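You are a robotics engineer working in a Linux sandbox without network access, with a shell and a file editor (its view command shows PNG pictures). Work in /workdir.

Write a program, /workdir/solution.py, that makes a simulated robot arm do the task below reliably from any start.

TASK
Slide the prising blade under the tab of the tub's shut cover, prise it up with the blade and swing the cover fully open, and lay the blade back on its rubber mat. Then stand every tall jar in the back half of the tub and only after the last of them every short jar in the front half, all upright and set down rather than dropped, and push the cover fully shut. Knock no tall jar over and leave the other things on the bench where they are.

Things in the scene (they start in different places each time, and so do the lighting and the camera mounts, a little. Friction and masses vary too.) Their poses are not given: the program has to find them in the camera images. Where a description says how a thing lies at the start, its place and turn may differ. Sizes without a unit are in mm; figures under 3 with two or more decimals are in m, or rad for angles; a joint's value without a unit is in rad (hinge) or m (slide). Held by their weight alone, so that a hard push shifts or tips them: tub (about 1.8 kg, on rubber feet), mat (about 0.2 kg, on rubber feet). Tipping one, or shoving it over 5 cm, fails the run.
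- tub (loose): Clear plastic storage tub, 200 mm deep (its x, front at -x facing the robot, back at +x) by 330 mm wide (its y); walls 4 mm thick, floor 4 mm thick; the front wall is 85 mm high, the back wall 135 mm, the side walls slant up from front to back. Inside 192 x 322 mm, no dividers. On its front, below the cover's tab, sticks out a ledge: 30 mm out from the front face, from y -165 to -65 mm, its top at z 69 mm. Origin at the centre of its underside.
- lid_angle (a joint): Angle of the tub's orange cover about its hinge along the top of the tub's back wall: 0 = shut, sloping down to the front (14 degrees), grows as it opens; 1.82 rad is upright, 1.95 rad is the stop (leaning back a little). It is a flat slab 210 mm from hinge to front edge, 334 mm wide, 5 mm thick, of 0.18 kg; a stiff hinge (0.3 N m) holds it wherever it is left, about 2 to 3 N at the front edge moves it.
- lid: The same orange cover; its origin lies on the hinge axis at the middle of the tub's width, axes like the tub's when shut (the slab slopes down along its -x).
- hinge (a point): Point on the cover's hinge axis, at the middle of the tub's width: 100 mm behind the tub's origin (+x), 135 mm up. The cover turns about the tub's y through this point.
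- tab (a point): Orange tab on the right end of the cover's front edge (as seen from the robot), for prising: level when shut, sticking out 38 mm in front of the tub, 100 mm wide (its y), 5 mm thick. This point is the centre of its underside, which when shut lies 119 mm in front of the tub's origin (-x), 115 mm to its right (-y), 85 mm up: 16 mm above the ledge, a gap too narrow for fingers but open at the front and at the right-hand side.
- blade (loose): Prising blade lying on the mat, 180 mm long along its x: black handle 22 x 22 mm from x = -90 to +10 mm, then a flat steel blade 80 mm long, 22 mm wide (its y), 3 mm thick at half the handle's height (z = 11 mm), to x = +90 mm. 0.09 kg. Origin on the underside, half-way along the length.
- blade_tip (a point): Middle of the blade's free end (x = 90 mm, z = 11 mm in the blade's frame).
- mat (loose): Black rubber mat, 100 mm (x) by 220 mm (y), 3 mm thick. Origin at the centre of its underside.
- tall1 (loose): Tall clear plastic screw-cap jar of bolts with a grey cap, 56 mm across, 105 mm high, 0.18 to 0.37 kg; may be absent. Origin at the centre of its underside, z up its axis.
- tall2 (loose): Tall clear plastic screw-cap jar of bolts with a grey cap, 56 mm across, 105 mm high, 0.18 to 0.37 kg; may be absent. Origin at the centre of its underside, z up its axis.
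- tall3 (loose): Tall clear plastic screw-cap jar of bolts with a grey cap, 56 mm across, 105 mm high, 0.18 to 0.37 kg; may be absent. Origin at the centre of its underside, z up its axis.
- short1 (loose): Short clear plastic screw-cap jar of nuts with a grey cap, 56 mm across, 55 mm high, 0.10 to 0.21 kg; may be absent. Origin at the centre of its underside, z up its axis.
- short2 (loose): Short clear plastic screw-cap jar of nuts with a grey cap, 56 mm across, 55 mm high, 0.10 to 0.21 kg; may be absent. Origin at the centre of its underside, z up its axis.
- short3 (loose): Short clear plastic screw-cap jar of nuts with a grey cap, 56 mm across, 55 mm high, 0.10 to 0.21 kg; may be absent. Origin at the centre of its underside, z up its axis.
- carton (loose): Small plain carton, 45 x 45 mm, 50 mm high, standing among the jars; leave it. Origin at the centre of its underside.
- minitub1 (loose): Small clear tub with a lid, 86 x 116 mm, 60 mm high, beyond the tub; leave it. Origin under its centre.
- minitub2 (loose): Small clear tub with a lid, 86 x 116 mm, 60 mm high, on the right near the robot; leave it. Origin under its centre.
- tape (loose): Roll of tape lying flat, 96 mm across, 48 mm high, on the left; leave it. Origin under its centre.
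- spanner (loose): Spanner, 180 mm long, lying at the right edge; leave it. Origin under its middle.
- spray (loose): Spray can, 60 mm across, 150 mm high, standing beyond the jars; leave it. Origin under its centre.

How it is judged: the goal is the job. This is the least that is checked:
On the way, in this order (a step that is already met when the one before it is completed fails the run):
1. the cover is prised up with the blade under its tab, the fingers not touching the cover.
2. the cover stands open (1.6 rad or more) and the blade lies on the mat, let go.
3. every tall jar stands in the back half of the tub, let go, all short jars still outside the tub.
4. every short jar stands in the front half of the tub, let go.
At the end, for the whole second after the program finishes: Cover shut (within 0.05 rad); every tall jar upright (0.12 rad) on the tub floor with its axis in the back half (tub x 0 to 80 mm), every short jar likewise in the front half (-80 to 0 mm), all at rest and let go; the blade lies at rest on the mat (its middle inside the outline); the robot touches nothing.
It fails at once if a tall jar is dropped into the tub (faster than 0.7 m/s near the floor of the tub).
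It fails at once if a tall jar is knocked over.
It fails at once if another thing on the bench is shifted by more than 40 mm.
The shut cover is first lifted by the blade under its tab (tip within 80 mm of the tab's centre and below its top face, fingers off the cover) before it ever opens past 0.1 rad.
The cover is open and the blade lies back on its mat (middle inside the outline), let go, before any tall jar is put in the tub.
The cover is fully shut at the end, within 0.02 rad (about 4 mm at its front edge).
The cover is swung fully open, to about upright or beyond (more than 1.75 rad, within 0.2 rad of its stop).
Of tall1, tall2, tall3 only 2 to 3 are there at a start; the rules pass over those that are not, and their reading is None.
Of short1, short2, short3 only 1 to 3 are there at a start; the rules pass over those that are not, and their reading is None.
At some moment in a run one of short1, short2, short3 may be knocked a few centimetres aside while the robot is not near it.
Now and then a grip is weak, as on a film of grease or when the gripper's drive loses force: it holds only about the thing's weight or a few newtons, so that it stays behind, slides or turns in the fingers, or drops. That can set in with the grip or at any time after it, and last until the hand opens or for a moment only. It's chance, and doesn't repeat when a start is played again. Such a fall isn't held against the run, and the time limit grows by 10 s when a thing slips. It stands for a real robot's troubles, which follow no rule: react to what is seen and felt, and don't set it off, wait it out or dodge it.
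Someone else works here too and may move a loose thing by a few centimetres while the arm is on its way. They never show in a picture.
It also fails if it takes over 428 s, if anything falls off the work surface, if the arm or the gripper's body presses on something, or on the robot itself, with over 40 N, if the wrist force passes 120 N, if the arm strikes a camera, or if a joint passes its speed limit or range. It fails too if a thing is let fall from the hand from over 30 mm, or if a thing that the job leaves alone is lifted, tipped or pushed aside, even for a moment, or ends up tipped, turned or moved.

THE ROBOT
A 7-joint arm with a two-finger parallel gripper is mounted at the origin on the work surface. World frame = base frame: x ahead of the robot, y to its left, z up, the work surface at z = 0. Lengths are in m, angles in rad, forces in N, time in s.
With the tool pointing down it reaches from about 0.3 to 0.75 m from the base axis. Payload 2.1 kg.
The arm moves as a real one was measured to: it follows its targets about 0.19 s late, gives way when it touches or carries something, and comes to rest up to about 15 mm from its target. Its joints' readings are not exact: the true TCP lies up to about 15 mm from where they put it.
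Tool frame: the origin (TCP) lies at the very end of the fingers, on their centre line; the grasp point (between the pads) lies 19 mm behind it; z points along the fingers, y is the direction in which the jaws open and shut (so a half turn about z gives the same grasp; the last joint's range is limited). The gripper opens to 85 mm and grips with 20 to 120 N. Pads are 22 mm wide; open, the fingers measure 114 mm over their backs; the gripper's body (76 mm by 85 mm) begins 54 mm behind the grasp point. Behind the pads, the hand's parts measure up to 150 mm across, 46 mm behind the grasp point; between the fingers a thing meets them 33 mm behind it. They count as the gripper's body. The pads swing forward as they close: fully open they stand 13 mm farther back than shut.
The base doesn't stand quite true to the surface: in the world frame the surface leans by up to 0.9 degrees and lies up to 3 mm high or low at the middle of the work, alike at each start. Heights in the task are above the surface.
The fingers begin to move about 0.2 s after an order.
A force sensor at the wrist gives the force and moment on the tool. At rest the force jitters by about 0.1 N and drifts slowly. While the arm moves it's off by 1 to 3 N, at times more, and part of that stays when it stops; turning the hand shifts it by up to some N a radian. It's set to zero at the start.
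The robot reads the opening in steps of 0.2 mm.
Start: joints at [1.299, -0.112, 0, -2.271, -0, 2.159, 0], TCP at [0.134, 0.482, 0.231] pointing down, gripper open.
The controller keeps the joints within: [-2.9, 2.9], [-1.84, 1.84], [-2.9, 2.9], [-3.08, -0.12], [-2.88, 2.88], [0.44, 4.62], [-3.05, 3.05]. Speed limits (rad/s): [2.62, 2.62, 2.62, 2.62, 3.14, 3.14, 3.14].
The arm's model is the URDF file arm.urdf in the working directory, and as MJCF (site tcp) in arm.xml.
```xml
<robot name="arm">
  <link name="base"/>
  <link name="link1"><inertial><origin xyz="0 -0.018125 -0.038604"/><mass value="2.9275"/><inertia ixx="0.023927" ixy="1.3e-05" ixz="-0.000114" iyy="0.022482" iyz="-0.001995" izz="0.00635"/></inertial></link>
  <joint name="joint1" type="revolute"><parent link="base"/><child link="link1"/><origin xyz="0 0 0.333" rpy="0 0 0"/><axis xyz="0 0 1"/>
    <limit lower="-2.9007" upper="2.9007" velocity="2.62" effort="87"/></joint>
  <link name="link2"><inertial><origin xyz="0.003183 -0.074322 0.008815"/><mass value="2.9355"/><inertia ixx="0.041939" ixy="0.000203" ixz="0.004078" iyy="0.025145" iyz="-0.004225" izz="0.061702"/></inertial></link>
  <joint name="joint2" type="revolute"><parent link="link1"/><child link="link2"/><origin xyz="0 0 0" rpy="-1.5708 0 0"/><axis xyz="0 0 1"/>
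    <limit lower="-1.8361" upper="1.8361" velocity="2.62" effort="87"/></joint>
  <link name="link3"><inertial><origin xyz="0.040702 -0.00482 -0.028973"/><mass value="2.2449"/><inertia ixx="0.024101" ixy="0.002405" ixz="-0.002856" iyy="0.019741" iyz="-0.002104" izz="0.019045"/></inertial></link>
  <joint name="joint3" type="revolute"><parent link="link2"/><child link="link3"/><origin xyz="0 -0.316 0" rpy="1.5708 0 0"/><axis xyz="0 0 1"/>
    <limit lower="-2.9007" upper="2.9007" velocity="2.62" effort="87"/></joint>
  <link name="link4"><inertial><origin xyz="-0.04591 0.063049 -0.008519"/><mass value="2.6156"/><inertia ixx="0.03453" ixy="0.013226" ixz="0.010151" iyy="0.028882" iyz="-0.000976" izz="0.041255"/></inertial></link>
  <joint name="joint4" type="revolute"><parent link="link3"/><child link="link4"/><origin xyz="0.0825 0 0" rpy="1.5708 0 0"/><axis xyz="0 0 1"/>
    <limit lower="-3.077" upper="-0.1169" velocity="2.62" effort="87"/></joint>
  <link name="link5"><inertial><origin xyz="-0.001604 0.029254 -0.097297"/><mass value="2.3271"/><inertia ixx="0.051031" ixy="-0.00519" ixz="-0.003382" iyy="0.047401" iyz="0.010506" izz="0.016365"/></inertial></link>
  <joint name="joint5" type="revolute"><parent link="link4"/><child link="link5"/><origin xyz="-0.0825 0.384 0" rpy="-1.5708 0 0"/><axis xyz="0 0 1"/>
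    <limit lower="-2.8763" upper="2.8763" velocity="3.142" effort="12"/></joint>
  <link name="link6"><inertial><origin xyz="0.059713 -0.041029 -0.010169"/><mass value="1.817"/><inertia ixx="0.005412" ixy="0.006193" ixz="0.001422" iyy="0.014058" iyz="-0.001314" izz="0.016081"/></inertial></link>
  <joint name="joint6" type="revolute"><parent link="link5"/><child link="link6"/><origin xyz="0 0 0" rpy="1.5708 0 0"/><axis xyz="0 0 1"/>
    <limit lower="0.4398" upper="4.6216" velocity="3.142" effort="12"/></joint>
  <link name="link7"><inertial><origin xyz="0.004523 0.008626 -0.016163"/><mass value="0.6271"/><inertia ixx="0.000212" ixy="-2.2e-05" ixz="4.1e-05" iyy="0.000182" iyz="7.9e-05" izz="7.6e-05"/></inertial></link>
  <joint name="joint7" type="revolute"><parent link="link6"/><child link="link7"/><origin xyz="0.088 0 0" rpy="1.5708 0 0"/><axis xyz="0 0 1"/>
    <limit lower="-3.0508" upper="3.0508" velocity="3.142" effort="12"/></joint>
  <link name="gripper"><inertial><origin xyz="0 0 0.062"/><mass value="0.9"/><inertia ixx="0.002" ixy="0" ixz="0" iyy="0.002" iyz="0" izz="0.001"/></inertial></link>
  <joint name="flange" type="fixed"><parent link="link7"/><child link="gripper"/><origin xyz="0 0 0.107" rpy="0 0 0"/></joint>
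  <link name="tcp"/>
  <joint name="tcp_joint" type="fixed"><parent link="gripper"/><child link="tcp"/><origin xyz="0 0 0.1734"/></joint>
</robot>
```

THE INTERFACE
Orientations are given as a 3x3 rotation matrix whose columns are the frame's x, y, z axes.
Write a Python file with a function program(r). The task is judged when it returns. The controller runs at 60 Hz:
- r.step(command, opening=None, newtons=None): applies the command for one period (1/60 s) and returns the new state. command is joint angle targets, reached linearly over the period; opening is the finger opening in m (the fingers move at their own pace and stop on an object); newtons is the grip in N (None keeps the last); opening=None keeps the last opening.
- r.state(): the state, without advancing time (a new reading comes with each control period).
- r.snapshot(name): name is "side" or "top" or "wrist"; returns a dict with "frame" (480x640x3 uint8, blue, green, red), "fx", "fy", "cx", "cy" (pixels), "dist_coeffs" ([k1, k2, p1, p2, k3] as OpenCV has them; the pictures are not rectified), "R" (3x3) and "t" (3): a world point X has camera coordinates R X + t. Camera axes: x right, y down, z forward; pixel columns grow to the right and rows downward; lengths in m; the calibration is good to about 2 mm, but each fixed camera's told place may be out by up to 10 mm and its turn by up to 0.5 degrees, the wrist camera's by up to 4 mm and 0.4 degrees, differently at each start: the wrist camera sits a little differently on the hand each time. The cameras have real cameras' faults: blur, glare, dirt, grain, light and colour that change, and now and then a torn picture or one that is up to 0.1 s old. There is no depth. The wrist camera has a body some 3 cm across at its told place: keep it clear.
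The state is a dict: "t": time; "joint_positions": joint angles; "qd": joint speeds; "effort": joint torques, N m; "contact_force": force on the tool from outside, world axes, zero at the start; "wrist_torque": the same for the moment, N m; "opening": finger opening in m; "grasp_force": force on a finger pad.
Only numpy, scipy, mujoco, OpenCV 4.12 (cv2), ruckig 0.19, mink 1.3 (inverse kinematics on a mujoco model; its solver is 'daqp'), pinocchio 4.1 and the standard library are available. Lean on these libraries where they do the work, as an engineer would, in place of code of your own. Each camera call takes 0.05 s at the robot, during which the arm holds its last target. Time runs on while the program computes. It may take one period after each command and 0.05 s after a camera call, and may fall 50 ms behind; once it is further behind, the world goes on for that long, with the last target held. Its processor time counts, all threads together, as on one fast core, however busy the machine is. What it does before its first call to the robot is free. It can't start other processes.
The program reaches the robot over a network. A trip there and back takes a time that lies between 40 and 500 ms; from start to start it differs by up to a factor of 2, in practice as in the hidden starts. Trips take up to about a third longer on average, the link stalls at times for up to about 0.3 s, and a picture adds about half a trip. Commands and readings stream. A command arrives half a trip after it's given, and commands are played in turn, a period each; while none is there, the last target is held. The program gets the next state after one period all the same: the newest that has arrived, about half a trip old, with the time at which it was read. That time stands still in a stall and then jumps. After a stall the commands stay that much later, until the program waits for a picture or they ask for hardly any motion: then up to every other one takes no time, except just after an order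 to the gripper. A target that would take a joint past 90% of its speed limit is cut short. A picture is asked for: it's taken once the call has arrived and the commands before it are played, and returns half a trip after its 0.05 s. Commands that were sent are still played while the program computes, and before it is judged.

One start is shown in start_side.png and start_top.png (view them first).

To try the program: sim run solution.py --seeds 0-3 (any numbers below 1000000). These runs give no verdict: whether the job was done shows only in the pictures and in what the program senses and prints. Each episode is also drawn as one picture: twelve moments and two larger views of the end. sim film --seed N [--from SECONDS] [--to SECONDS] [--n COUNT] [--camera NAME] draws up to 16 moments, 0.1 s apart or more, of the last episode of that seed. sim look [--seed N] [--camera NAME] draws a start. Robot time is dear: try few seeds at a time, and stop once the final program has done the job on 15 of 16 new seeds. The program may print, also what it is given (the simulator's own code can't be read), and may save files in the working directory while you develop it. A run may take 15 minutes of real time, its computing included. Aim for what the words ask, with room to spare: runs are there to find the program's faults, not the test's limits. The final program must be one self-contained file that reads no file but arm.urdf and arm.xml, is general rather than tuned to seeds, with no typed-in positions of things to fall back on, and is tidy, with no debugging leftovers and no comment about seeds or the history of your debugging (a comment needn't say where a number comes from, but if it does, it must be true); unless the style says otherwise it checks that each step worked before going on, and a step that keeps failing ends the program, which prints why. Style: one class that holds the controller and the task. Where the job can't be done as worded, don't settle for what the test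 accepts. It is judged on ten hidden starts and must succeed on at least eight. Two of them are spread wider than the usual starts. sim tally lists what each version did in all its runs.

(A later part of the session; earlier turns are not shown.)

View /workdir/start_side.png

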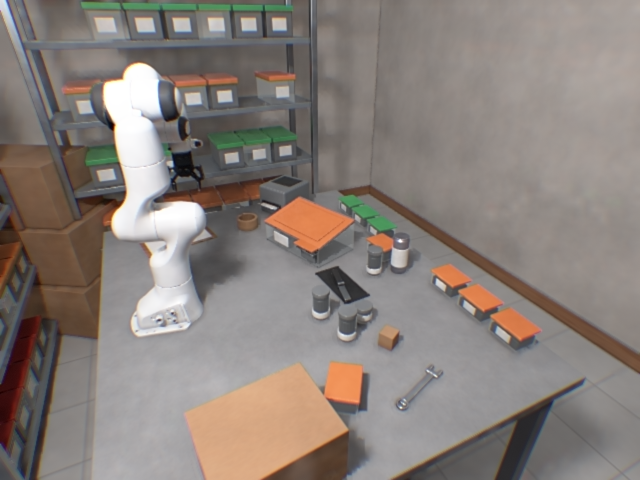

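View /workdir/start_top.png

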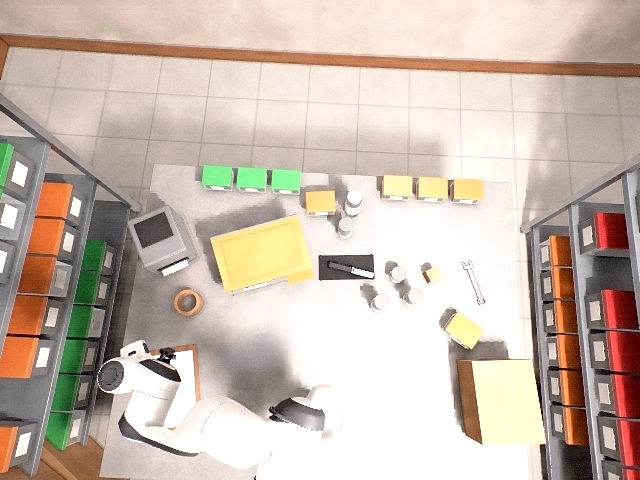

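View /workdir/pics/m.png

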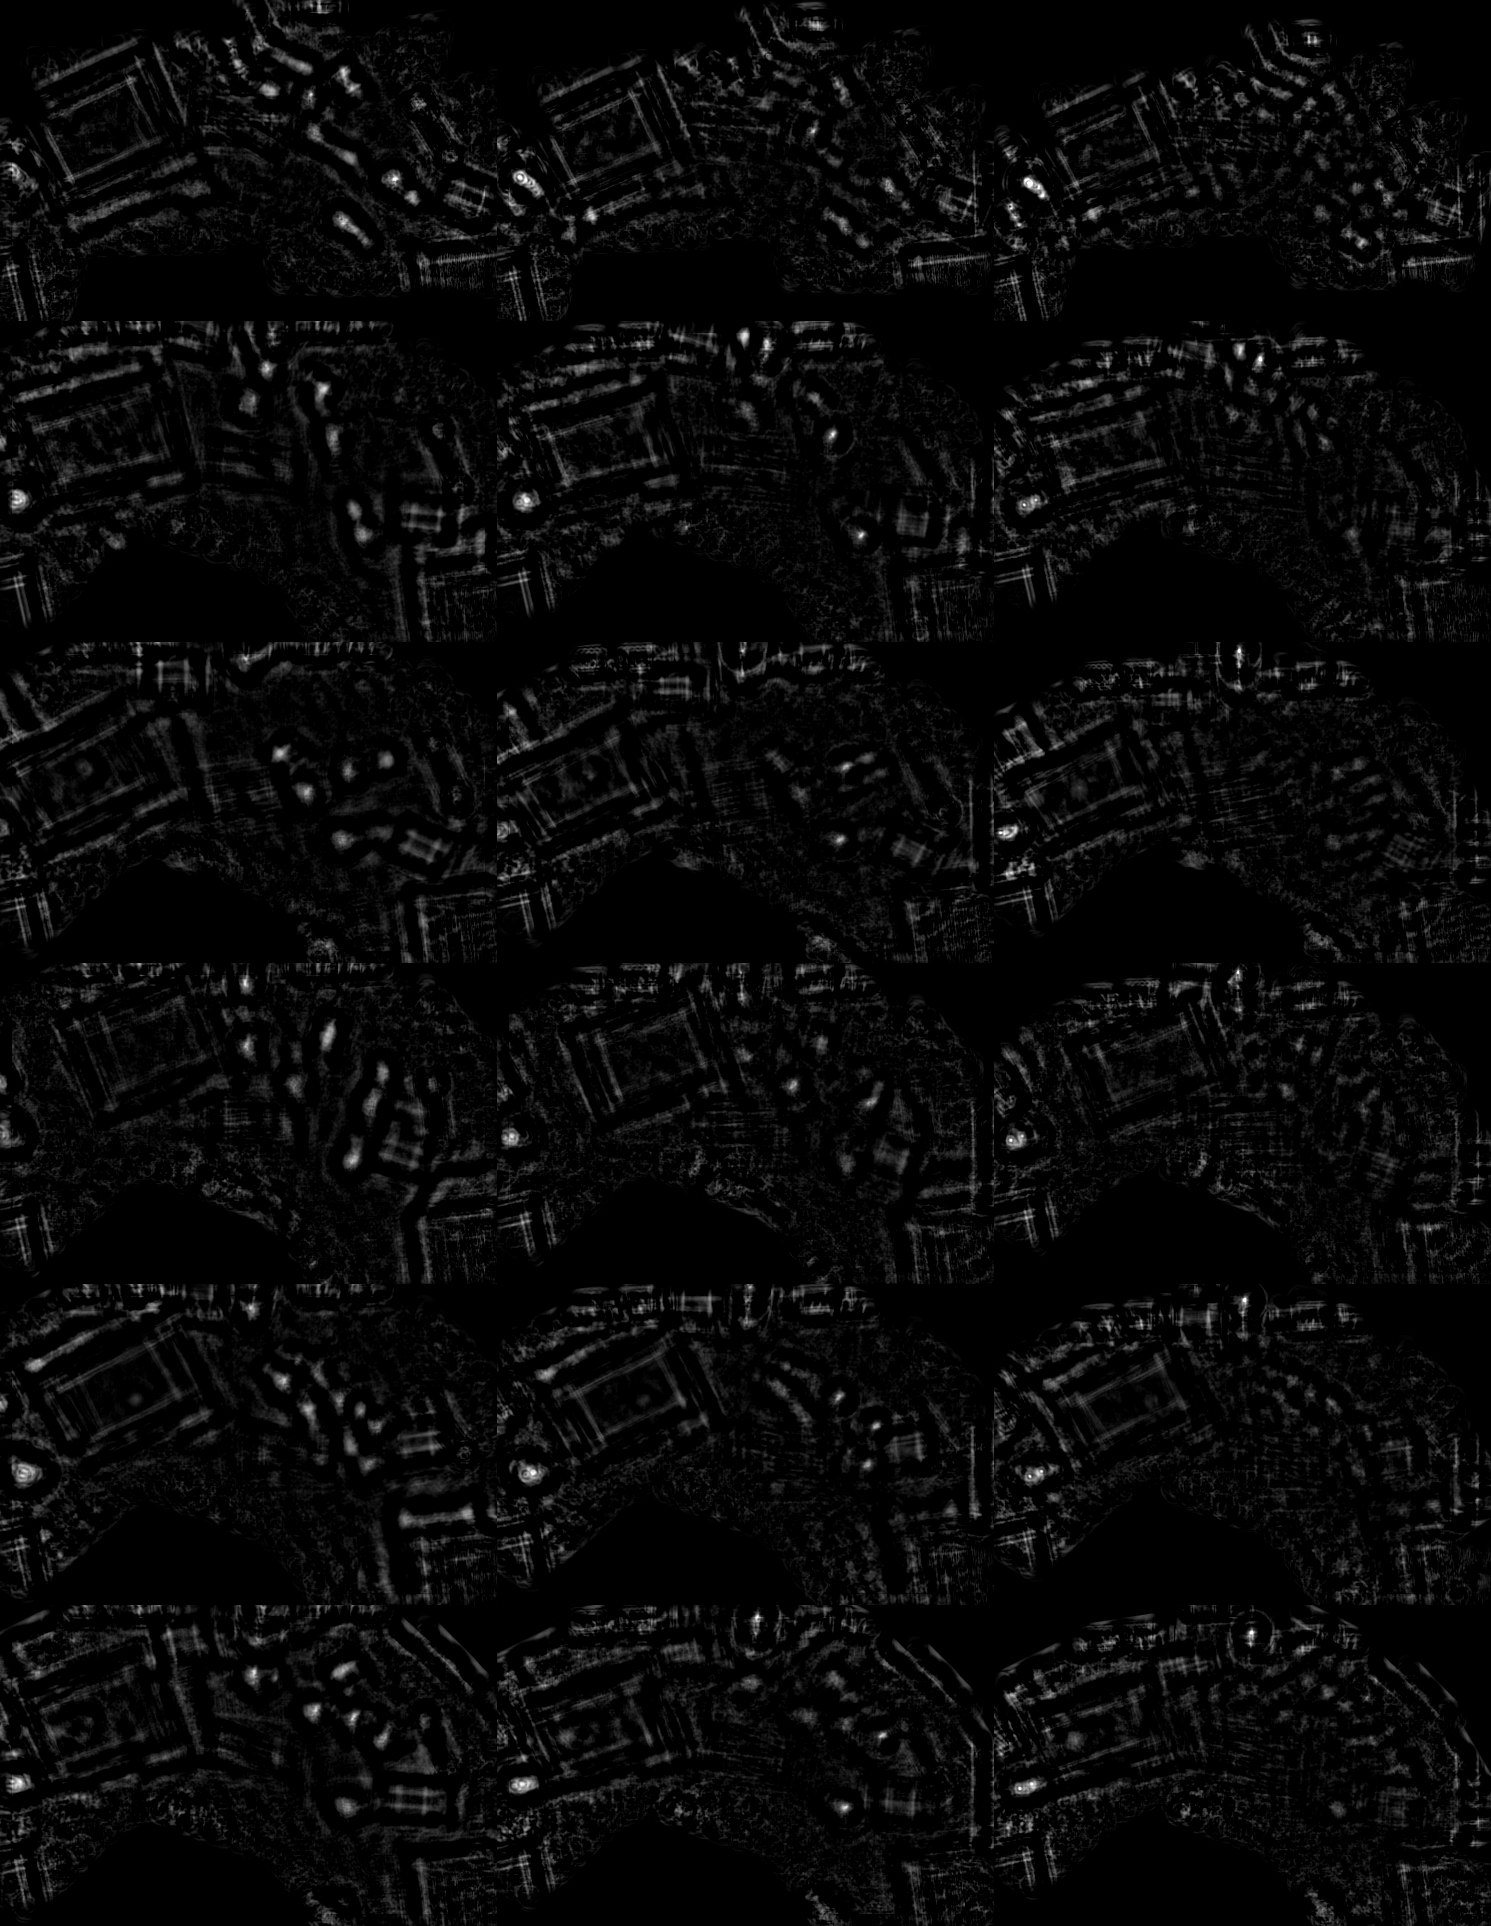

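```bash
cd /workdir; cat > dev/t2.py <<'E'
from t1 import *
from scipy import ndimage
def edge_directions(image,eps=.004):
    fine=image-cv2.GaussianBlur(image,(0,0),1.5)
    gx, gy = cv2.Sobel(fine, -1, 1, 0, scale=0.125), cv2.Sobel(fine, -1, 0, 1, scale=0.125)
    mean = np.full((1, 3), 1 / 3, np.float32)
    xx, yy, xy = (cv2.transform(g, mean) for g in (gx * gx, gy * gy, gx * gy))
    e=xx+yy
    norm = 0.5 * (e + cv2.blur(e, (5, 5))) + eps ** 2
    return np.dstack([(xx - yy) / norm, 2 * xy / norm, e/(e+(2*eps)**2)])
def disc(r):
    n=int(r); return cv2.getStructuringElement(cv2.MORPH_ELLIPSE,(2*n+1,2*n+1)).astype(np.float32)
CAP=ring_edges(.0283)
def capmap(v,g,h,eps):
    im=flatten(v,v.image,g,h); f=edge_directions(im,eps); seen=flatten(v,v.valid,g,h).astype(np.float32)
    f*=seen[...,None]
    d=disc(.022/g.cell); s=outline_match(f,g,CAP)-cv2.filter2D(f[...,2],-1,d/d.sum())*1.5
    d=disc(.028/g.cell); w=cv2.filter2D(seen,-1,d/d.sum())>.93
    return s,w
if __name__=='__main__':
  out=[]
  for k in range(6):
    V,sh,sup=load(k); print(k)
    g=make_grid((.5,-.25),np.array([.36,.36]),.002); row=[];c=[]
    t=time.process_time()
    for h in (SHORT,TALL,CAN_HEIGHT):
        S=0;W=0
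        for v in V:
            s,w=capmap(v,g,h+.003,float(sys.argv[1])); S=S+w*cv2.dilate(s,disc(3).astype(np.uint8)); W=W+w
        s=(S/(W+1)).astype(np.float32)
        row.append(np.clip(s*400,0,255).astype(np.uint8).T[::-1,::-1].copy())
        for i in range(7):
            b,xy=peak(s,g); cv2.circle(s,tuple(np.round((xy-g.origin)/g.cell).astype(int)),20,0,-1)
            c.append((round(b,2),h,xy))
    print(time.process_time()-t)
    for x in sorted(c,key=lambda x:-x[0])[:10]: print('  ',x)
    out.append(np.hstack(row))
  cv2.imwrite('pics/m.png',np.hstack([np.vstack(out[:3]),np.vstack(out[3:])]))
E
python dev/t2.py .002
```

View /workdir/pics/m.png

```text
0
0.9308229280000002
   (0.36, 0.055, array([ 0.4 , -0.47]))
   (0.36, 0.105, array([ 0.52 , -0.274]))
   (0.28, 0.055, array([ 0.614, -0.254]))
   (0.25, 0.055, array([ 0.296, -0.34 ]))
   (0.02, 0.055, array([ 0.538, -0.272]))
   (0.01, 0.055, array([0.674, 0.074]))
   (0.0, 0.055, array([ 0.616, -0.61 ]))
   (0.0, 0.055, array([ 0.576, -0.61 ]))
   (0.0, 0.105, array([ 0.586, -0.61 ]))
   (0.0, 0.105, array([ 0.546, -0.61 ]))
1
1.3221304660000004
   (0.46, 0.105, array([ 0.316, -0.388]))
   (0.44, 0.105, array([ 0.566, -0.318]))
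   (0.26, 0.15, array([ 0.754, -0.15 ]))
   (0.18, 0.105, array([ 0.796, -0.16 ]))
   (0.16, 0.055, array([ 0.834, -0.166]))
   (0.07, 0.055, array([ 0.656, -0.114]))
   (0.05, 0.055, array([0.852, 0.058]))
   (0.04, 0.055, array([ 0.366, -0.518]))
   (0.03, 0.055, array([ 0.362, -0.568]))
   (0.03, 0.055, array([ 0.736, -0.148]))
2
1.3651412490000006
   (0.44, 0.105, array([ 0.354, -0.338]))
   (0.39, 0.105, array([ 0.538, -0.354]))
   (0.36, 0.055, array([ 0.478, -0.25 ]))
   (0.12, 0.055, array([ 0.808, -0.096]))
   (0.11, 0.105, array([ 0.336, -0.488]))
   (0.08, 0.055, array([ 0.364, -0.514]))
   (0.08, 0.055, array([ 0.312, -0.55 ]))
   (0.08, 0.15, array([ 0.822, -0.096]))
   (0.07, 0.055, array([0.768, 0.058]))
   (0.06, 0.15, array([0.706, 0.084]))
3
1.345713248
   (0.18, 0.055, array([ 0.356, -0.362]))
   (0.18, 0.105, array([ 0.502, -0.412]))
   (0.07, 0.105, array([ 0.542, -0.22 ]))
   (0.03, 0.15, array([ 0.824, -0.094]))
   (0.0, 0.055, array([ 0.718, -0.61 ]))
   (0.0, 0.055, array([ 0.678, -0.61 ]))
   (0.0, 0.055, array([ 0.638, -0.61 ]))
   (0.0, 0.055, array([ 0.598, -0.61 ]))
   (0.0, 0.055, array([ 0.558, -0.61 ]))
   (0.0, 0.055, array([ 0.518, -0.61 ]))
4
1.358930355
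   (0.46, 0.105, array([ 0.568, -0.334]))
   (0.42, 0.105, array([ 0.492, -0.426]))
   (0.36, 0.055, array([ 0.61, -0.19]))
   (0.36, 0.105, array([ 0.398, -0.404]))
   (0.16, 0.15, array([ 0.808, -0.112]))
   (0.14, 0.15, array([ 0.76, -0.01]))
   (0.11, 0.055, array([ 0.442, -0.5  ]))
   (0.11, 0.105, array([ 0.802, -0.008]))
   (0.11, 0.105, array([ 0.444, -0.528]))
   (0.1, 0.055, array([0.832, 0.   ]))
5
1.3491836549999991
   (0.32, 0.105, array([ 0.342, -0.35 ]))
   (0.27, 0.055, array([ 0.588, -0.27 ]))
   (0.27, 0.055, array([ 0.684, -0.116]))
   (0.26, 0.105, array([ 0.526, -0.444]))
   (0.23, 0.055, array([ 0.574, -0.364]))
   (0.01, 0.15, array([ 0.782, -0.122]))
   (0.0, 0.055, array([ 0.722, -0.61 ]))
   (0.0, 0.055, array([ 0.682, -0.61 ]))
   (0.0, 0.055, array([ 0.642, -0.61 ]))
   (0.0, 0.055, array([ 0.602, -0.61 ]))
```

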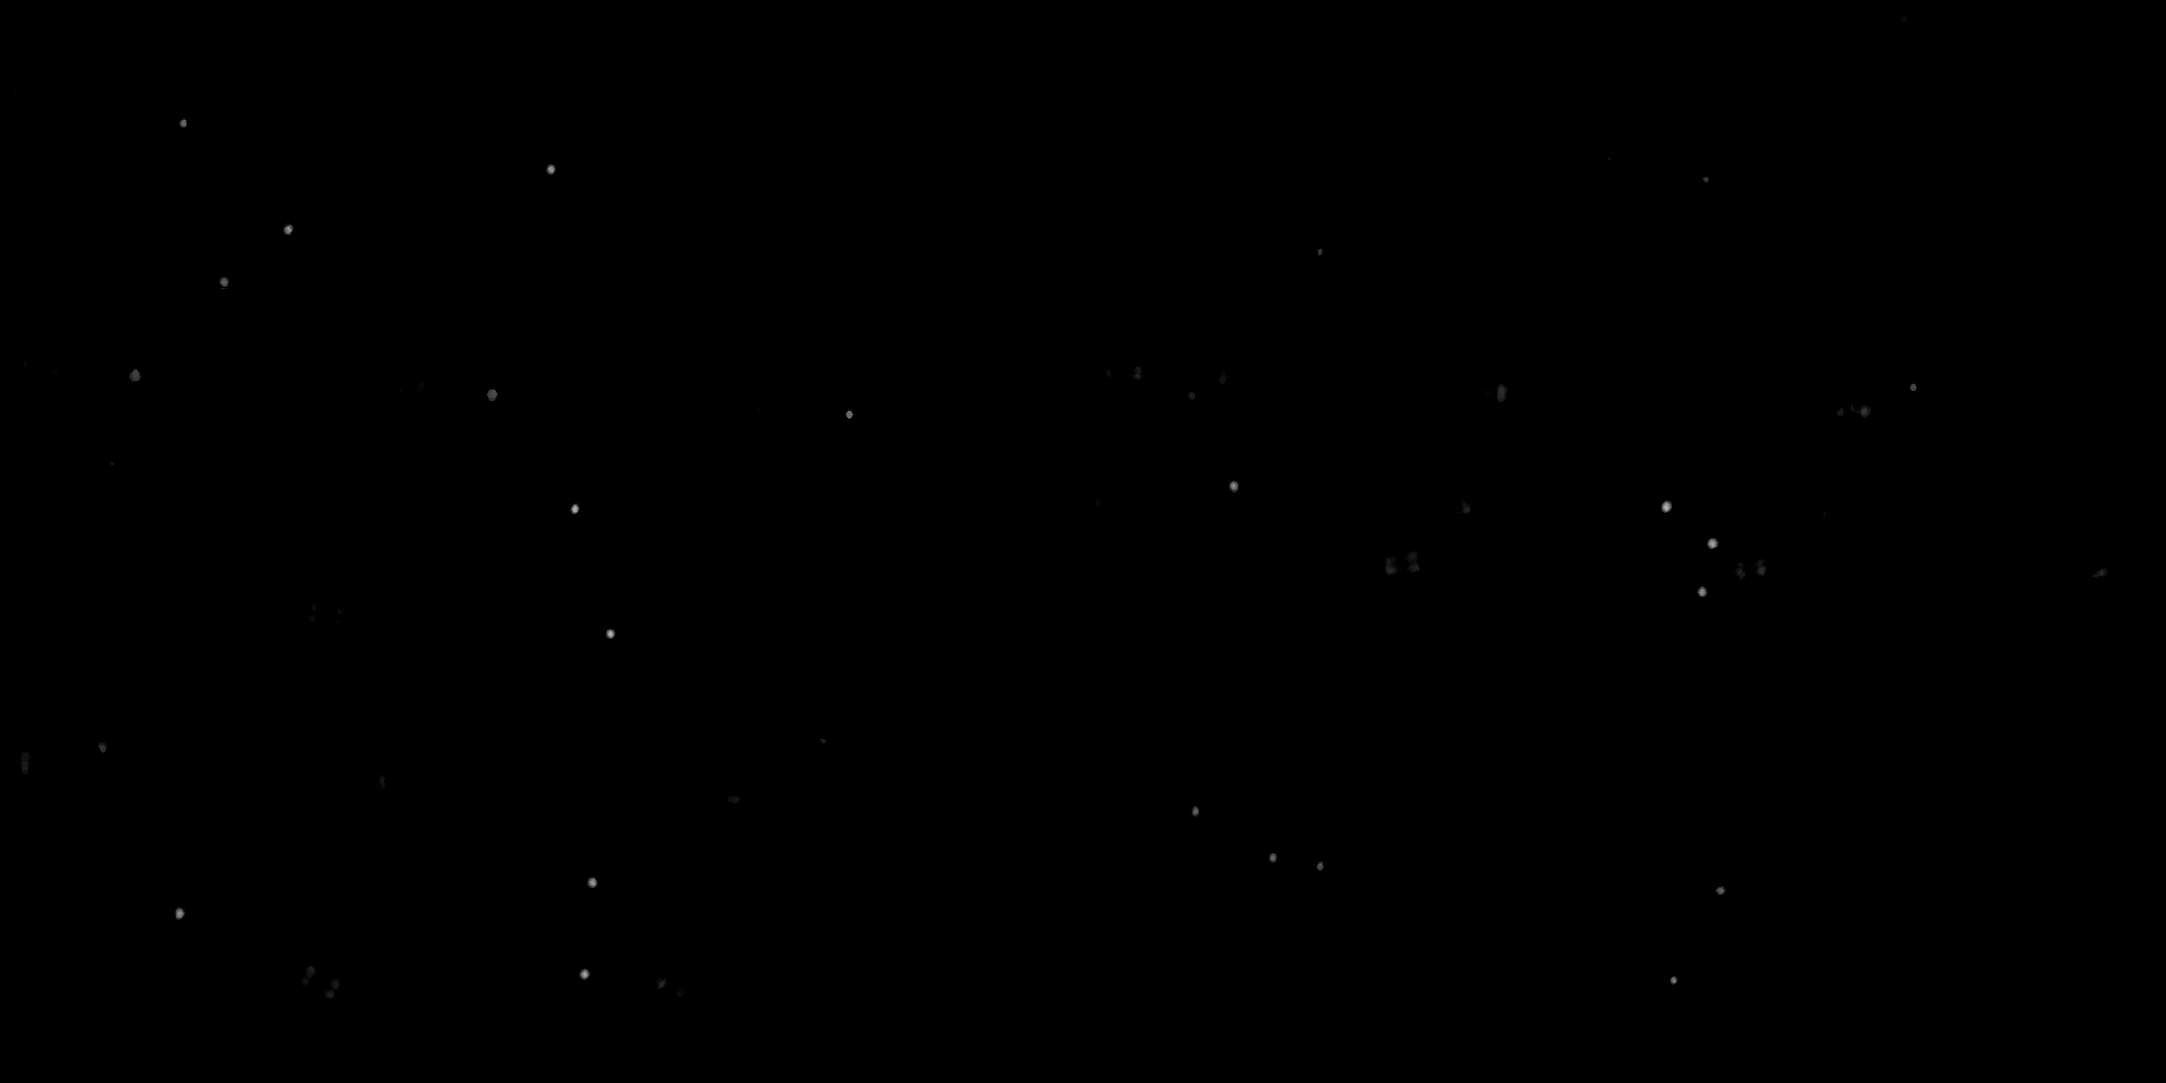

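```bash
cd /workdir; cat > dev/t3.py <<'E'
from t1 import *
def edge_directions(image):
    fine=image-cv2.GaussianBlur(image,(0,0),1.5)
    gx, gy = cv2.Sobel(fine, -1, 1, 0, scale=0.125), cv2.Sobel(fine, -1, 0, 1, scale=0.125)
    mean = np.full((1, 3), 1 / 3, np.float32)
    xx, yy, xy = (cv2.transform(g, mean) for g in (gx * gx, gy * gy, gx * gy))
    e=xx+yy
    some=e[::4,::4]; noise=np.median(some[some>0]) if some.any() else 1
    norm = 0.5 * (e + cv2.blur(e, (5, 5))) + A*noise
    return np.dstack([(xx - yy) / norm, 2 * xy / norm, e/(e+B*noise)])
A,B,L=map(float,sys.argv[1:4])
def disc(r):
    n=int(r); return cv2.getStructuringElement(cv2.MORPH_ELLIPSE,(2*n+1,2*n+1)).astype(np.float32)
CAP=ring_edges(.0283)
def capmap(v,g,h):
    im=flatten(v,v.image,g,h); f=edge_directions(im); seen=flatten(v,v.valid,g,h).astype(np.float32)
    f*=seen[...,None]
    d=disc(.021/g.cell); s=outline_match(f,g,CAP)-cv2.filter2D(f[...,2]+(redness(im)>.3).astype(np.float32),-1,d/d.sum())*L
    d=disc(.028/g.cell); w=cv2.filter2D(seen,-1,d/d.sum())>.93
    return s,w
if __name__=='__main__':
  for k in range(6):
    V,sh,sup=load(k); print(k)
    g=make_grid((.5,-.25),np.array([.36,.36]),.002); row=[];c=[]
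    for h in (SHORT,TALL,CAN_HEIGHT):
        M=[]
        for v in V:
            s,w=capmap(v,g,h+.003); M.append(np.where(w,cv2.dilate(s,disc(3).astype(np.uint8)),np.nan))
        M=np.array(M); s=np.sort(np.nan_to_num(M),0)[-3:].mean(0).astype(np.float32)
        for i in range(7):
            b,xy=peak(s,g); ij=np.round((xy-g.origin)/g.cell).astype(int);cv2.circle(s,tuple(ij),20,0,-1)
            m=M[:,ij[1],ij[0]];c.append((round(b,2),h,xy,np.round(m[~np.isnan(m)],2)))
    for x in sorted(c,key=lambda x:-x[0])[:10]: print('  ',*x)
E
python dev/t3.py 2 20 1.5
```

```text
0
   0.88 0.105 [ 0.52  -0.274] [0.92 0.83 0.88]
   0.82 0.055 [ 0.61 -0.26] [-0.05  0.72  0.87  0.87]
   0.73 0.055 [ 0.296 -0.34 ] [0.84 0.54 0.62 0.73]
   0.56 0.055 [ 0.4  -0.47] [0.83 0.86]
   0.48 0.105 [ 0.31  -0.312] [ 0.69 -0.12  0.08  0.68]
   0.4 0.055 [ 0.538 -0.26 ] [ 0.27  0.74  0.18 -0.1 ]
   0.3 0.15 [ 0.318 -0.296] [0.44 0.07 0.04 0.38]
   0.27 0.105 [ 0.386 -0.456] [0.37 0.44]
   0.26 0.105 [ 0.592 -0.25 ] [0.   0.34 0.44]
   0.24 0.055 [ 0.552 -0.138] [0.32 0.22 0.19 0.07]
1
   1.06 0.105 [ 0.562 -0.32 ] [0.74 1.09 1.05 0.57 0.66 1.03]
   1.01 0.105 [ 0.314 -0.39 ] [0.98 0.97 0.92 1.07 0.91 0.63]
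   0.97 0.055 [ 0.656 -0.114] [ 0.96  1.12  0.84  0.69 -0.52 -0.24]
   0.67 0.055 [ 0.634 -0.08 ] [-0.84 -0.65 -0.34  1.05  0.95]
   0.66 0.055 [ 0.32  -0.418] [ 0.66 -0.12 -0.38 -0.28  0.73  0.6  -0.51]
   0.65 0.055 [ 0.584 -0.324] [-0.37  0.74  0.57  0.01 -0.19  0.65 -0.73]
   0.61 0.15 [ 0.552 -0.302] [ 0.7   0.58 -0.79  0.55]
   0.54 0.105 [ 0.622 -0.114] [-0.18  0.72  0.54  0.35  0.09 -0.2 ]
   0.52 0.055 [ 0.74  -0.142] [0.65 0.69 0.   0.22]
   0.44 0.15 [ 0.304 -0.38 ] [-0.08  0.5   0.45  0.37]
2
   0.87 0.105 [ 0.358 -0.34 ] [0.92 0.74 0.28 0.37 0.72 0.94]
   0.84 0.055 [ 0.478 -0.254] [0.9  0.77 0.35 0.4  0.43 0.29 0.79 0.84]
   0.75 0.105 [ 0.534 -0.356] [0.4  0.69 0.47 0.37 0.67 0.89]
   0.58 0.105 [ 0.476 -0.24 ] [ 0.69  0.54  0.21 -0.49  0.52]
   0.57 0.15 [ 0.528 -0.334] [ 0.55  0.58  0.05 -0.01  0.56]
   0.52 0.055 [ 0.362 -0.362] [ 0.71 -0.14 -0.73 -0.6   0.2   0.64 -0.64]
   0.5 0.055 [ 0.804 -0.09 ] [0.57 0.3  0.64]
   0.5 0.15 [ 0.354 -0.322] [ 0.45  0.24  0.09 -0.02  0.47  0.59]
   0.46 0.055 [ 0.554 -0.376] [ 0.19  0.59 -0.27 -0.53 -0.54 -0.68  0.61]
   0.35 0.105 [ 0.774 -0.094] [0.64 0.41]
3
   0.86 0.055 [ 0.358 -0.36 ] [0.07 0.55 0.75 0.87 0.89 0.82 0.41 0.64]
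   0.81 0.105 [ 0.498 -0.414] [0.42 0.76 0.38 0.39 0.82 0.84]
   0.75 0.105 [ 0.55  -0.224] [0.74 0.31 0.02 0.68 0.28 0.84]
   0.71 0.055 [ 0.642 -0.098] [0.19 0.54 0.61 0.3  0.94 0.57]
   0.53 0.105 [ 0.342 -0.354] [-0.02  0.5   0.35  0.54  0.56 -0.15]
   0.51 0.15 [ 0.486 -0.4  ] [ 0.48  0.57 -0.01  0.49  0.06]
   0.49 0.055 [ 0.526 -0.412] [-0.07 -0.36  0.41  0.56 -0.13  0.48 -0.34]
   0.46 0.15 [ 0.53  -0.206] [ 0.61  0.22 -0.06  0.56  0.13  0.14]
   0.45 0.105 [ 0.63 -0.09] [ 0.36  0.44 -0.04 -0.24  0.56]
   0.44 0.055 [ 0.558 -0.248] [ 0.35  0.46 -0.12 -0.34 -0.2  -0.11 -0.26  0.51]
4
   0.92 0.055 [ 0.61 -0.19] [0.37 0.47 0.9  0.92 0.92 0.81 0.79]
   0.88 0.105 [ 0.562 -0.336] [0.23 0.73 0.7  0.44 1.1  0.8 ]
   0.85 0.105 [ 0.49  -0.428] [0.66 0.72 0.81 0.4  0.85 0.88]
   0.84 0.105 [ 0.394 -0.406] [0.5  0.76 0.87 0.26 0.67 0.88]
   0.76 0.055 [ 0.658 -0.224] [-0.32 -0.05 -0.04  0.61  0.89  0.77]
   0.65 0.055 [ 0.516 -0.43 ] [-0.65  0.66  0.56 -0.28  0.73 -0.65]
   0.62 0.105 [ 0.59  -0.196] [-0.35  0.52  0.75 -0.05 -0.25  0.59 -0.34]
   0.59 0.055 [ 0.408 -0.404] [-0.24  0.56  0.65 -0.39 -0.09  0.55 -0.35]
   0.58 0.055 [ 0.644 -0.278] [ 0.19  0.8   0.75 -0.04  0.08]
   0.54 0.055 [ 0.59  -0.342] [-0.5   0.65  0.51  0.06 -0.11  0.46 -0.88]
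5
   0.86 0.105 [ 0.342 -0.352] [0.93 0.75 0.48 0.69 0.89 0.71]
   0.8 0.055 [ 0.592 -0.276] [0.86 0.73 0.2  0.43 0.14 0.39 0.79]
   0.8 0.055 [ 0.57  -0.364] [0.46 0.62 0.79 0.49 0.64 0.86 0.74]
   0.75 0.055 [ 0.68  -0.116] [0.49 0.75 0.69 0.76 0.73 0.69]
   0.75 0.105 [ 0.522 -0.444] [0.52 0.71 0.85 0.69]
   0.63 0.105 [ 0.56  -0.346] [ 0.63  0.6  -0.07  0.25 -0.32  0.67]
   0.62 0.105 [ 0.57  -0.254] [ 0.7   0.55 -0.03  0.61  0.23  0.04]
   0.56 0.055 [ 0.552 -0.448] [ 0.54  0.59 -0.26  0.54 -0.29]
   0.52 0.105 [ 0.66  -0.106] [ 0.36  0.59  0.04 -0.07 -0.    0.6 ]
   0.51 0.055 [ 0.344 -0.362] [ 0.63  0.66 -0.41 -0.48  0.25  0.07 -0.02]
```

```bash
cd /workdir; cat > dev/t4.py <<'E'
import sys; sys.argv=['',2,20,1.5]
from t3 import *
from survey import Rot
J={0:[(.52,-.274,TALL),(.61,-.26,SHORT),(.296,-.34,SHORT),(.4,-.47,SHORT)],1:[(.562,-.32,TALL),(.314,-.39,TALL)],2:[(.358,-.34,TALL),(.478,-.254,SHORT),(.534,-.356,TALL)],
3:[(.358,-.36,SHORT),(.498,-.414,TALL),(.55,-.224,TALL),(.642,-.098,SHORT)],4:[(.61,-.19,SHORT),(.562,-.336,TALL),(.49,-.428,TALL),(.394,-.406,TALL)],5:[(.342,-.352,TALL),(.592,-.276,SHORT),(.57,-.364,SHORT),(.68,-.116,SHORT),(.522,-.444,TALL)]}
for k in range(6):
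    V,sh,sup=load(k); print(k,sh)
    log,p=pickle.load(open(f'data/sv{k}.pkl','rb')); W=[a for a in p if a['name']=='wrist' and a['state']['opening']>.08]
    obs=[]
    for j,(x,y,h) in enumerate(J[k]):
        g=make_grid((x,y),.07,.0015)
        for i,v in enumerate(V):
            best=(0,)
            for z in h+np.arange(-.02,.031,.01):
                s,w=capmap(v,g,z); s=s*w; s[:30]=0;s[-30:]=0;s[:,:30]=0;s[:,-30:]=0; b,xy=peak(s,g)
                if b>best[0]: best=(b,xy,z)
            if best[0]<.55: continue
            P,su=fit_outline([v],lambda p:CAP+p,[*best[1],best[2]],np.array([.01,.01,.02]),(3,2))
            C=-v.R.T@v.t; on=C+(P-C)*(h-C[2])/(P[2]-C[2])
            print('  ',j,i,round(best[0],2),round(su,2),'dz',round(P[2]-h,4),(on-(x,y,h))[:2]*1000//1, round(abs(W[i]['state']['qd']).max(),3))
            obs.append((j,i,project(v,P),P,np.linalg.norm(P-C)))
    def poses(dq):
        out=[]
        for v,a in zip(V,W):
            q=a['state']['joint_positions'];p0,R0=fk(q)
            Rc=R0.T@v.R.T;c=R0.T@(-v.R.T@v.t-p0); p1,R1=fk(q+dq); R=(R1@Rc).T; out.append(SimpleNamespace(K=v.K,R=R,t=-R@(p1+R1@c)))
        return out
    def res(x,sig):
        U=poses(x[:7]);X=x[7:].reshape(-1,3)
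        return np.r_[np.concatenate([project(U[i],X[j])-uv for j,i,uv,P,d in obs]),x[:7]/sig]
    for sig in(1e-6,.01):
        r=least_squares(res,np.r_[np.zeros(7),np.ravel(J[k])],args=(sig,),loss='soft_l1');print('rms px',np.sqrt(np.mean(r.fun[:-7]**2)),r.x[:7],r.x[7:].reshape(-1,3)[:,2]-np.array(J[k])[:,2])
E
cd dev; ln -sfn ../data data; ln -sfn ../pics pics; cp ../arm.xml .; python t4.py
```

```text
0 [ 0.0004  0.0001 -0.0025]
   0 4 0.92 0.91 dz -0.0045 [1. 6.] 0.001
   0 6 0.88 0.8 dz -0.0008 [2. 2.] 0.002
   0 7 0.89 0.84 dz 0.0113 [5. 4.] 0.001
   1 2 0.58 0.63 dz -0.0148 [22. -2.] 0.002
   1 4 0.69 0.86 dz -0.0016 [0. 5.] 0.001
   1 6 0.84 0.85 dz 0.0034 [4. 1.] 0.002
   1 7 0.83 0.83 dz 0.0042 [5. 4.] 0.001
   2 3 0.9 0.87 dz 0.0154 [ 6. -4.] 0.002
   2 4 0.55 0.89 dz 0.0012 [-5.  2.] 0.001
   2 5 0.82 0.87 dz -0.0068 [-5.  6.] 0.001
   2 7 0.91 0.82 dz 0.0185 [ 0. -2.] 0.001
   3 4 0.82 0.8 dz 0.0079 [ 4. -1.] 0.001
   3 5 0.92 0.89 dz 0.0013 [1. 5.] 0.001
rms px 3.886118023770075 [-0. -0.  0.  0.  0.  0.  0.] [ 0.0045  0.004   0.0084 -0.0027]
rms px 0.6629636248596575 [ 0.     -0.0007  0.0011 -0.0059  0.017  -0.0049  0.0153] [0.0053 0.0035 0.0049 0.0055]
1 [ 0.0017  0.0013 -0.0003]
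   0 3 1.14 0.93 dz 0.0147 [11. -3.] 0.001
   0 4 1.02 0.95 dz 0.0084 [6. 1.] 0.001
   0 5 0.94 0.76 dz 0.0096 [1. 5.] 0.002
   0 8 0.74 0.94 dz 0.0131 [7. 6.] 0.001
   0 10 0.99 0.82 dz 0.0014 [-2.  7.] 0.011
   0 11 1.05 0.88 dz 0.004 [3. 1.] 0.001
   1 4 0.94 0.86 dz 0.009 [ 3. -4.] 0.001
   1 5 0.89 0.83 dz -0.0006 [ 0. -1.] 0.002
   1 6 0.96 0.87 dz 0.0089 [-4.  4.] 0.001
   1 7 1.07 0.93 dz 0.0056 [1. 4.] 0.002
   1 8 0.95 0.89 dz 0.0082 [ 4. -1.] 0.001
   1 9 0.89 0.88 dz 0.0128 [ 8. -4.] 0.001
rms px 3.652159822146422 [ 0. -0.  0.  0.  0.  0.  0.] [0.0043 0.0024]
rms px 0.27383343782991376 [-0.      0.004   0.0018 -0.0063  0.014  -0.0034  0.0152] [0.0037 0.002 ]
2 [ 0.0005  0.001  -0.002 ]
   0 4 1.01 0.88 dz -0.007 [-1. -2.] 0.002
   0 5 0.77 0.81 dz 0.0102 [-4.  3.] 0.001
   0 6 0.83 0.7 dz 0.0018 [-7.  6.] 0.002
   0 7 0.69 0.72 dz 0.0093 [-3.  7.] 0.003
   0 8 0.74 0.84 dz 0.011 [1. 2.] 0.001
   0 9 0.96 0.67 dz -0.0132 [ 5. -5.] 0.0
   1 3 1.02 0.93 dz -0.0067 [ 6. -2.] 0.001
   1 4 0.79 0.72 dz 0.019 [0. 4.] 0.002
   1 5 0.62 0.72 dz 0.0102 [-4.  7.] 0.001
   1 8 0.79 0.73 dz -0.011 [-1.  8.] 0.001
   1 9 0.58 0.72 dz 0.0156 [7. 4.] 0.0
   1 10 0.67 0.64 dz -0.0284 [-8.  7.] 0.007
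   1 11 0.83 0.77 dz -0.0159 [-1.  2.] 0.001
   1 12 1.01 0.97 dz -0.0037 [ 4. -3.] 0.001
   2 3 0.86 0.8 dz 0.0211 [12. -7.] 0.001
   2 4 0.72 0.9 dz 0.0132 [8. 0.] 0.002
   2 5 0.68 0.67 dz -0.012 [1. 6.] 0.001
   2 8 0.69 0.65 dz 0.0005 [9. 7.] 0.001
   2 10 0.79 0.69 dz 0.0103 [1. 7.] 0.007
   2 11 0.94 0.9 dz 0.0094 [6. 0.] 0.001
rms px 4.054186808558218 [-0. -0.  0.  0.  0.  0.  0.] [0.0074 0.0067 0.0059]
rms px 0.6115873494671815 [-0.      0.0013  0.0067 -0.0054  0.0221  0.0017  0.0067] [0.0048 0.0034 0.0055]
3 [ 0.001   0.0005 -0.001 ]
   0 4 0.75 0.72 dz -0.0106 [ 3. -9.] 0.001
   0 5 0.77 0.84 dz 0.0283 [-3. -3.] 0.001
   0 6 0.88 0.9 dz 0.0008 [-5.  2.] 0.002
   0 7 0.93 0.89 dz 0.0062 [0. 3.] 0.002
   0 8 0.81 0.8 dz 0.0097 [ 4. -5.] 0.002
   0 9 0.74 0.77 dz 0.0146 [  8. -11.] 0.002
   0 10 0.73 0.86 dz -0.0022 [-4. -1.] 0.003
   1 4 0.79 0.93 dz 0.0229 [ 9. -8.] 0.001
   1 5 0.76 0.77 dz 0.0095 [5. 1.] 0.001
   1 6 0.75 0.84 dz 0.0094 [1. 8.] 0.002
   1 8 0.73 0.92 dz 0.0162 [12. -2.] 0.002
   1 10 0.83 0.9 dz 0.0071 [2. 5.] 0.003
   1 11 0.78 0.78 dz 0.0212 [ 5. -8.] 0.002
   2 3 0.76 0.92 dz 0.0105 [-1.  0.] 0.002
   2 4 0.61 0.73 dz 0.0205 [-8.  6.] 0.001
   2 5 0.58 0.76 dz 0.01 [-11.   9.] 0.001
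   2 9 0.72 0.89 dz 0.01 [1. 6.] 0.002
   2 11 0.55 0.68 dz 0.0106 [-9.  6.] 0.002
   2 12 0.93 0.83 dz 0.0134 [-3. -1.] 0.002
   3 3 0.6 0.8 dz 0.024 [7. 1.] 0.002
   3 4 0.68 0.91 dz -0.0155 [1. 4.] 0.001
   3 11 0.9 0.94 dz -0.0058 [-1.  5.] 0.002
   3 12 0.58 0.76 dz 0.0153 [6. 1.] 0.002
rms px 3.915645358605728 [-0.  0.  0. -0.  0. -0.  0.] [0.0103 0.015  0.0106 0.0057]
rms px 0.50004640194117 [-0.      0.0006 -0.0003 -0.0044  0.0223 -0.0014  0.011 ] [0.0083 0.0125 0.0089 0.0091]
4 [ 0.0014  0.0019 -0.002 ]
   0 2 0.78 0.87 dz 0.0234 [13. -9.] 0.001
   0 3 0.68 0.65 dz -0.0021 [ 7. -5.] 0.002
   0 4 0.98 0.92 dz -0.009 [ 1. -2.] 0.001
   0 5 0.91 0.8 dz -0.0073 [-6. -1.] 0.001
   0 9 0.98 0.94 dz 0.0107 [5. 3.] 0.008
   0 11 1.0 0.97 dz -0.0034 [-3.  3.] 0.001
   0 12 0.87 0.92 dz 0.0094 [ 3. -3.] 0.001
   1 3 0.83 0.81 dz 0.0231 [14. -6.] 0.002
   1 4 0.7 0.65 dz -0.0025 [ 8. -1.] 0.001
   1 5 0.77 0.79 dz 0.0086 [4. 4.] 0.001
   1 8 0.74 0.71 dz 0.017 [11.  4.] 0.001
   1 10 1.1 0.89 dz 0.0055 [2. 6.] 0.003
   1 11 0.91 0.88 dz 0.0151 [7. 0.] 0.001
   2 4 0.85 0.88 dz 0.0237 [10. -6.] 0.001
   2 5 0.85 0.86 dz 0.0202 [6. 0.] 0.001
   2 6 0.93 0.86 dz 0.0159 [2. 6.] 0.001
   2 8 0.67 0.62 dz -0.0066 [10.  0.] 0.001
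   2 10 0.96 0.9 dz 0.0142 [3. 3.] 0.003
   2 11 1.01 0.83 dz 0.02 [ 6. -5.] 0.001
   3 4 0.7 0.53 dz -0.0157 [ 7. -3.] 0.001
   3 5 0.78 0.73 dz -0.0003 [4. 1.] 0.001
   3 6 0.84 0.89 dz 0.0024 [1. 6.] 0.001
   3 8 0.74 0.59 dz -0.0036 [9. 0.] 0.001
   3 9 0.86 0.79 dz 0.0188 [14. -7.] 0.008
   3 10 0.76 0.76 dz -0.0117 [2. 4.] 0.003
   3 11 0.95 0.95 dz 0.0002 [ 4. -4.] 0.001
rms px 3.6241312046672274 [-0. -0.  0.  0.  0.  0.  0.] [0.0047 0.0062 0.008  0.0063]
rms px 0.8936151309735018 [ 0.     -0.0017  0.0044 -0.0007  0.0217 -0.0078  0.004 ] [0.0093 0.0097 0.0097 0.0088]
5 [-0.0024  0.0008  0.0007]
   0 4 1.04 0.96 dz -0.0063 [ 3. -2.] 0.001
   0 5 0.71 0.79 dz 0.0054 [0. 3.] 0.001
   0 6 0.84 0.88 dz -0.0003 [-3.  6.] 0.002
   0 7 0.73 0.72 dz 0.0095 [1. 7.] 0.002
   0 8 0.86 0.93 dz 0.0096 [5. 2.] 0.001
   0 9 0.95 0.84 dz 0.0205 [ 8. -4.] 0.001
   1 3 0.87 0.92 dz 0.015 [5. 1.] 0.001
   1 4 0.77 0.84 dz 0.0098 [0. 5.] 0.001
   1 5 0.71 0.67 dz -0.0046 [-8.  9.] 0.001
   1 9 0.71 0.91 dz 0.0115 [6. 6.] 0.001
   1 10 0.83 0.88 dz 0.0012 [-9.  9.] 0.001
   1 11 0.66 0.69 dz 0.0238 [-4.  7.] 0.002
   1 12 0.83 0.8 dz 0.0167 [ 1. -1.] 0.001
   2 3 0.91 0.93 dz 0.025 [ 12. -11.] 0.001
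   2 4 0.64 0.55 dz 0.0087 [ 6. -4.] 0.001
   2 5 0.8 0.88 dz 0.0118 [1. 0.] 0.001
   2 6 0.72 0.75 dz -0.0078 [-6.  4.] 0.002
   2 8 0.57 0.71 dz 0.014 [7. 0.] 0.001
   2 10 0.96 0.89 dz -0.0005 [-3.  3.] 0.001
   2 11 0.86 0.74 dz 0.017 [ 4. -5.] 0.002
   3 2 0.68 0.71 dz 0.0254 [14. -2.] 0.001
   3 3 0.81 0.8 dz 0.0069 [6. 0.] 0.001
   3 4 0.67 0.89 dz -0.0045 [-1.  2.] 0.001
   3 9 0.72 0.89 dz 0.0074 [5. 4.] 0.001
   3 11 0.77 0.88 dz -0.0006 [-2.  2.] 0.002
   3 12 0.74 0.67 dz 0.0115 [6. 0.] 0.001
   4 4 0.6 0.58 dz -0.013 [ 5. -3.] 0.001
   4 5 0.77 0.9 dz 0.015 [3. 1.] 0.001
   4 6 0.66 0.73 dz -0.0002 [-2.  7.] 0.002
   4 10 0.94 0.84 dz 0.0115 [1. 4.] 0.001
   4 11 0.89 0.79 dz 0.0185 [ 3. -5.] 0.002
rms px 3.660290374199203 [ 0.  0.  0. -0.  0. -0.  0.] [0.0054 0.0076 0.0044 0.0006 0.0083]
rms px 0.4975571202427409 [ 0.      0.0054  0.0046 -0.0032  0.0207 -0.0036  0.006 ] [0.0039 0.0054 0.005  0.0016 0.006 ]
```

```bash
cd /workdir; cat > dev/ident3.py <<'E'
import pickle,sys,numpy as np,mujoco
sys.path.insert(0,'dev')
from survey import *
np.set_printoptions(precision=3,suppress=True,linewidth=200)
KQ=np.array([50.5,54,30,39.5,23.6,14,5.8])
for f in range(6):
    log,pics=pickle.load(open(f'data/sv{f}.pkl','rb'))
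    C=np.array([c for c,s in log]); S=[s for c,s in log]
    T=np.array([s['t'] for s in S]);Q=np.array([s['joint_positions'] for s in S]);V=np.array([s['qd'] for s in S]);E=np.array([s['effort'] for s in S])
    acc=np.zeros_like(V); acc[3:-3]=(V[6:]-V[:-6])/np.maximum(T[6:]-T[:-6],.01)[:,None]
    F=[];G=[];Js=[]
    for i in range(len(T)):
        d.qpos[:]=Q[i];d.qvel[:]=V[i];d.qacc[:]=acc[i];mujoco.mj_inverse(m,d);F.append(E[i]-d.qfrc_inverse)
        d.qvel[:]=0;mujoco.mj_forward(m,d);G.append(d.qfrc_bias.copy());J=np.zeros((6,7));mujoco.mj_jacSite(m,d,J[:3],J[3:],0);Js.append(J)
    F=np.array(F);o=[]
    for j in range(7):
        k=(abs(V[:,j])>.01)&(abs(acc[:,j])<1)
        if k.sum()<10: o.append(np.zeros(3));continue
        A=np.c_[np.sign(V[k,j]),V[k,j],np.ones(k.sum())];o.append(np.linalg.lstsq(A,F[k,j],rcond=None)[0])
    print(f);print(np.array(o).T)
    # damping: per segment, delay free
    cuts=[0]+list(np.where(np.diff(T)>.25)[0]+1)+[len(T)]
    A=[];b=[];n=0
    for a_,b_ in zip(cuts,cuts[1:]):
        best=None
        for D in range(5,45):
            AA=[];bb=[]
            if b_-a_<D+25: continue
            for i in range(a_+D,b_,2):
                J=Js[i];v=V[i];K=np.diag(KQ)+173*J[:3].T@J[:3]+18.6*J[3:].T@J[3:]
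                AA.append(np.c_[np.diag(v),J[:3].T@J[:3]@v,J[3:].T@J[3:]@v]);bb.append(K@(C[i-D]-Q[i])-(E[i]-G[i])+np.array([0,-.365,0,0,0,0,0]))
            AA=np.vstack(AA);bb=np.concatenate(bb);x=np.linalg.solve(AA.T@AA+1e-3*np.eye(9),AA.T@bb);e=np.std(AA@x-bb)
            if best is None or e<best[0]: best=(e,D,AA,bb)
        if best and best[0]<.3: A.append(best[2]);b.append(best[3]);print(best[1],end=' ')
    if A:
        A=np.vstack(A);b=np.concatenate(b);x=np.linalg.lstsq(A,b,rcond=None)[0];print('D',x,np.std(A@x-b))
E
python dev/ident3.py
```

```text
0
[[ 0.889  0.829  0.632  0.827  0.     0.791  0.34 ]
 [ 0.117  0.336  1.393  0.155  0.    -0.064  0.067]
 [ 0.048 -0.743 -0.024 -0.388  0.    -0.112  0.013]]
21 D [  5.378  11.011 -71.976   8.798   5.08   -1.17    0.766  16.309   2.489] 0.23734392213384053
1
[[-0.063 -0.275  0.973  0.537  0.524  0.816  0.364]
 [ 1.293  1.49  -3.621  0.391 -0.489 -0.116 -0.536]
 [-0.012 -1.267 -0.007 -0.22   0.524 -0.142  0.005]]
18 D [-10.721  10.134 -19.409   8.081 -12.574  -1.686 -15.552   8.128   5.298] 0.12564830844242042
2
[[-0.324  0.096  0.96   0.283  0.541  0.822  0.36 ]
 [ 1.723  0.86  -3.815  0.725 -2.168 -0.125 -0.419]
 [ 0.03  -0.981 -0.042 -0.319  0.541 -0.146  0.006]]
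18 D [-16.483  10.018   2.016   8.133  -7.628  -1.971  -4.188   7.215   5.239] 0.1025472676691568
3
[[  1.062  -0.294   1.487   1.43    0.      0.768   0.352]
 [  0.037   1.499 -22.61   -0.777   0.      0.036   0.119]
 [ -0.174  -1.161  -0.002   0.025   0.     -0.112  -0.002]]
15 D [-1.703 10.022  1.136  7.905 -4.951 -1.725  3.79   8.336  4.637] 0.11657134550450997
4
[[-1.428  0.224  0.914  0.119  0.     0.859  0.362]
 [ 2.861  0.637 -4.765  0.76   0.    -0.165 -0.42 ]
 [ 0.105 -0.868 -0.1   -0.347  0.    -0.171  0.007]]
24 D [-22.505  10.377  16.005   8.6    14.501  -2.256 -12.757   7.667   4.819] 0.14918801021413663
5
[[-1.431  0.274  0.8    0.227  0.     0.843  0.362]
 [ 2.834  0.578 -2.198  0.689  0.    -0.162 -0.432]
 [-0.185 -0.844 -0.091 -0.32   0.    -0.151  0.003]]
22 D [ -3.186   9.994 -25.424   8.177   9.595  -2.101 -18.514   7.079   5.06 ] 0.14086809440560644
```

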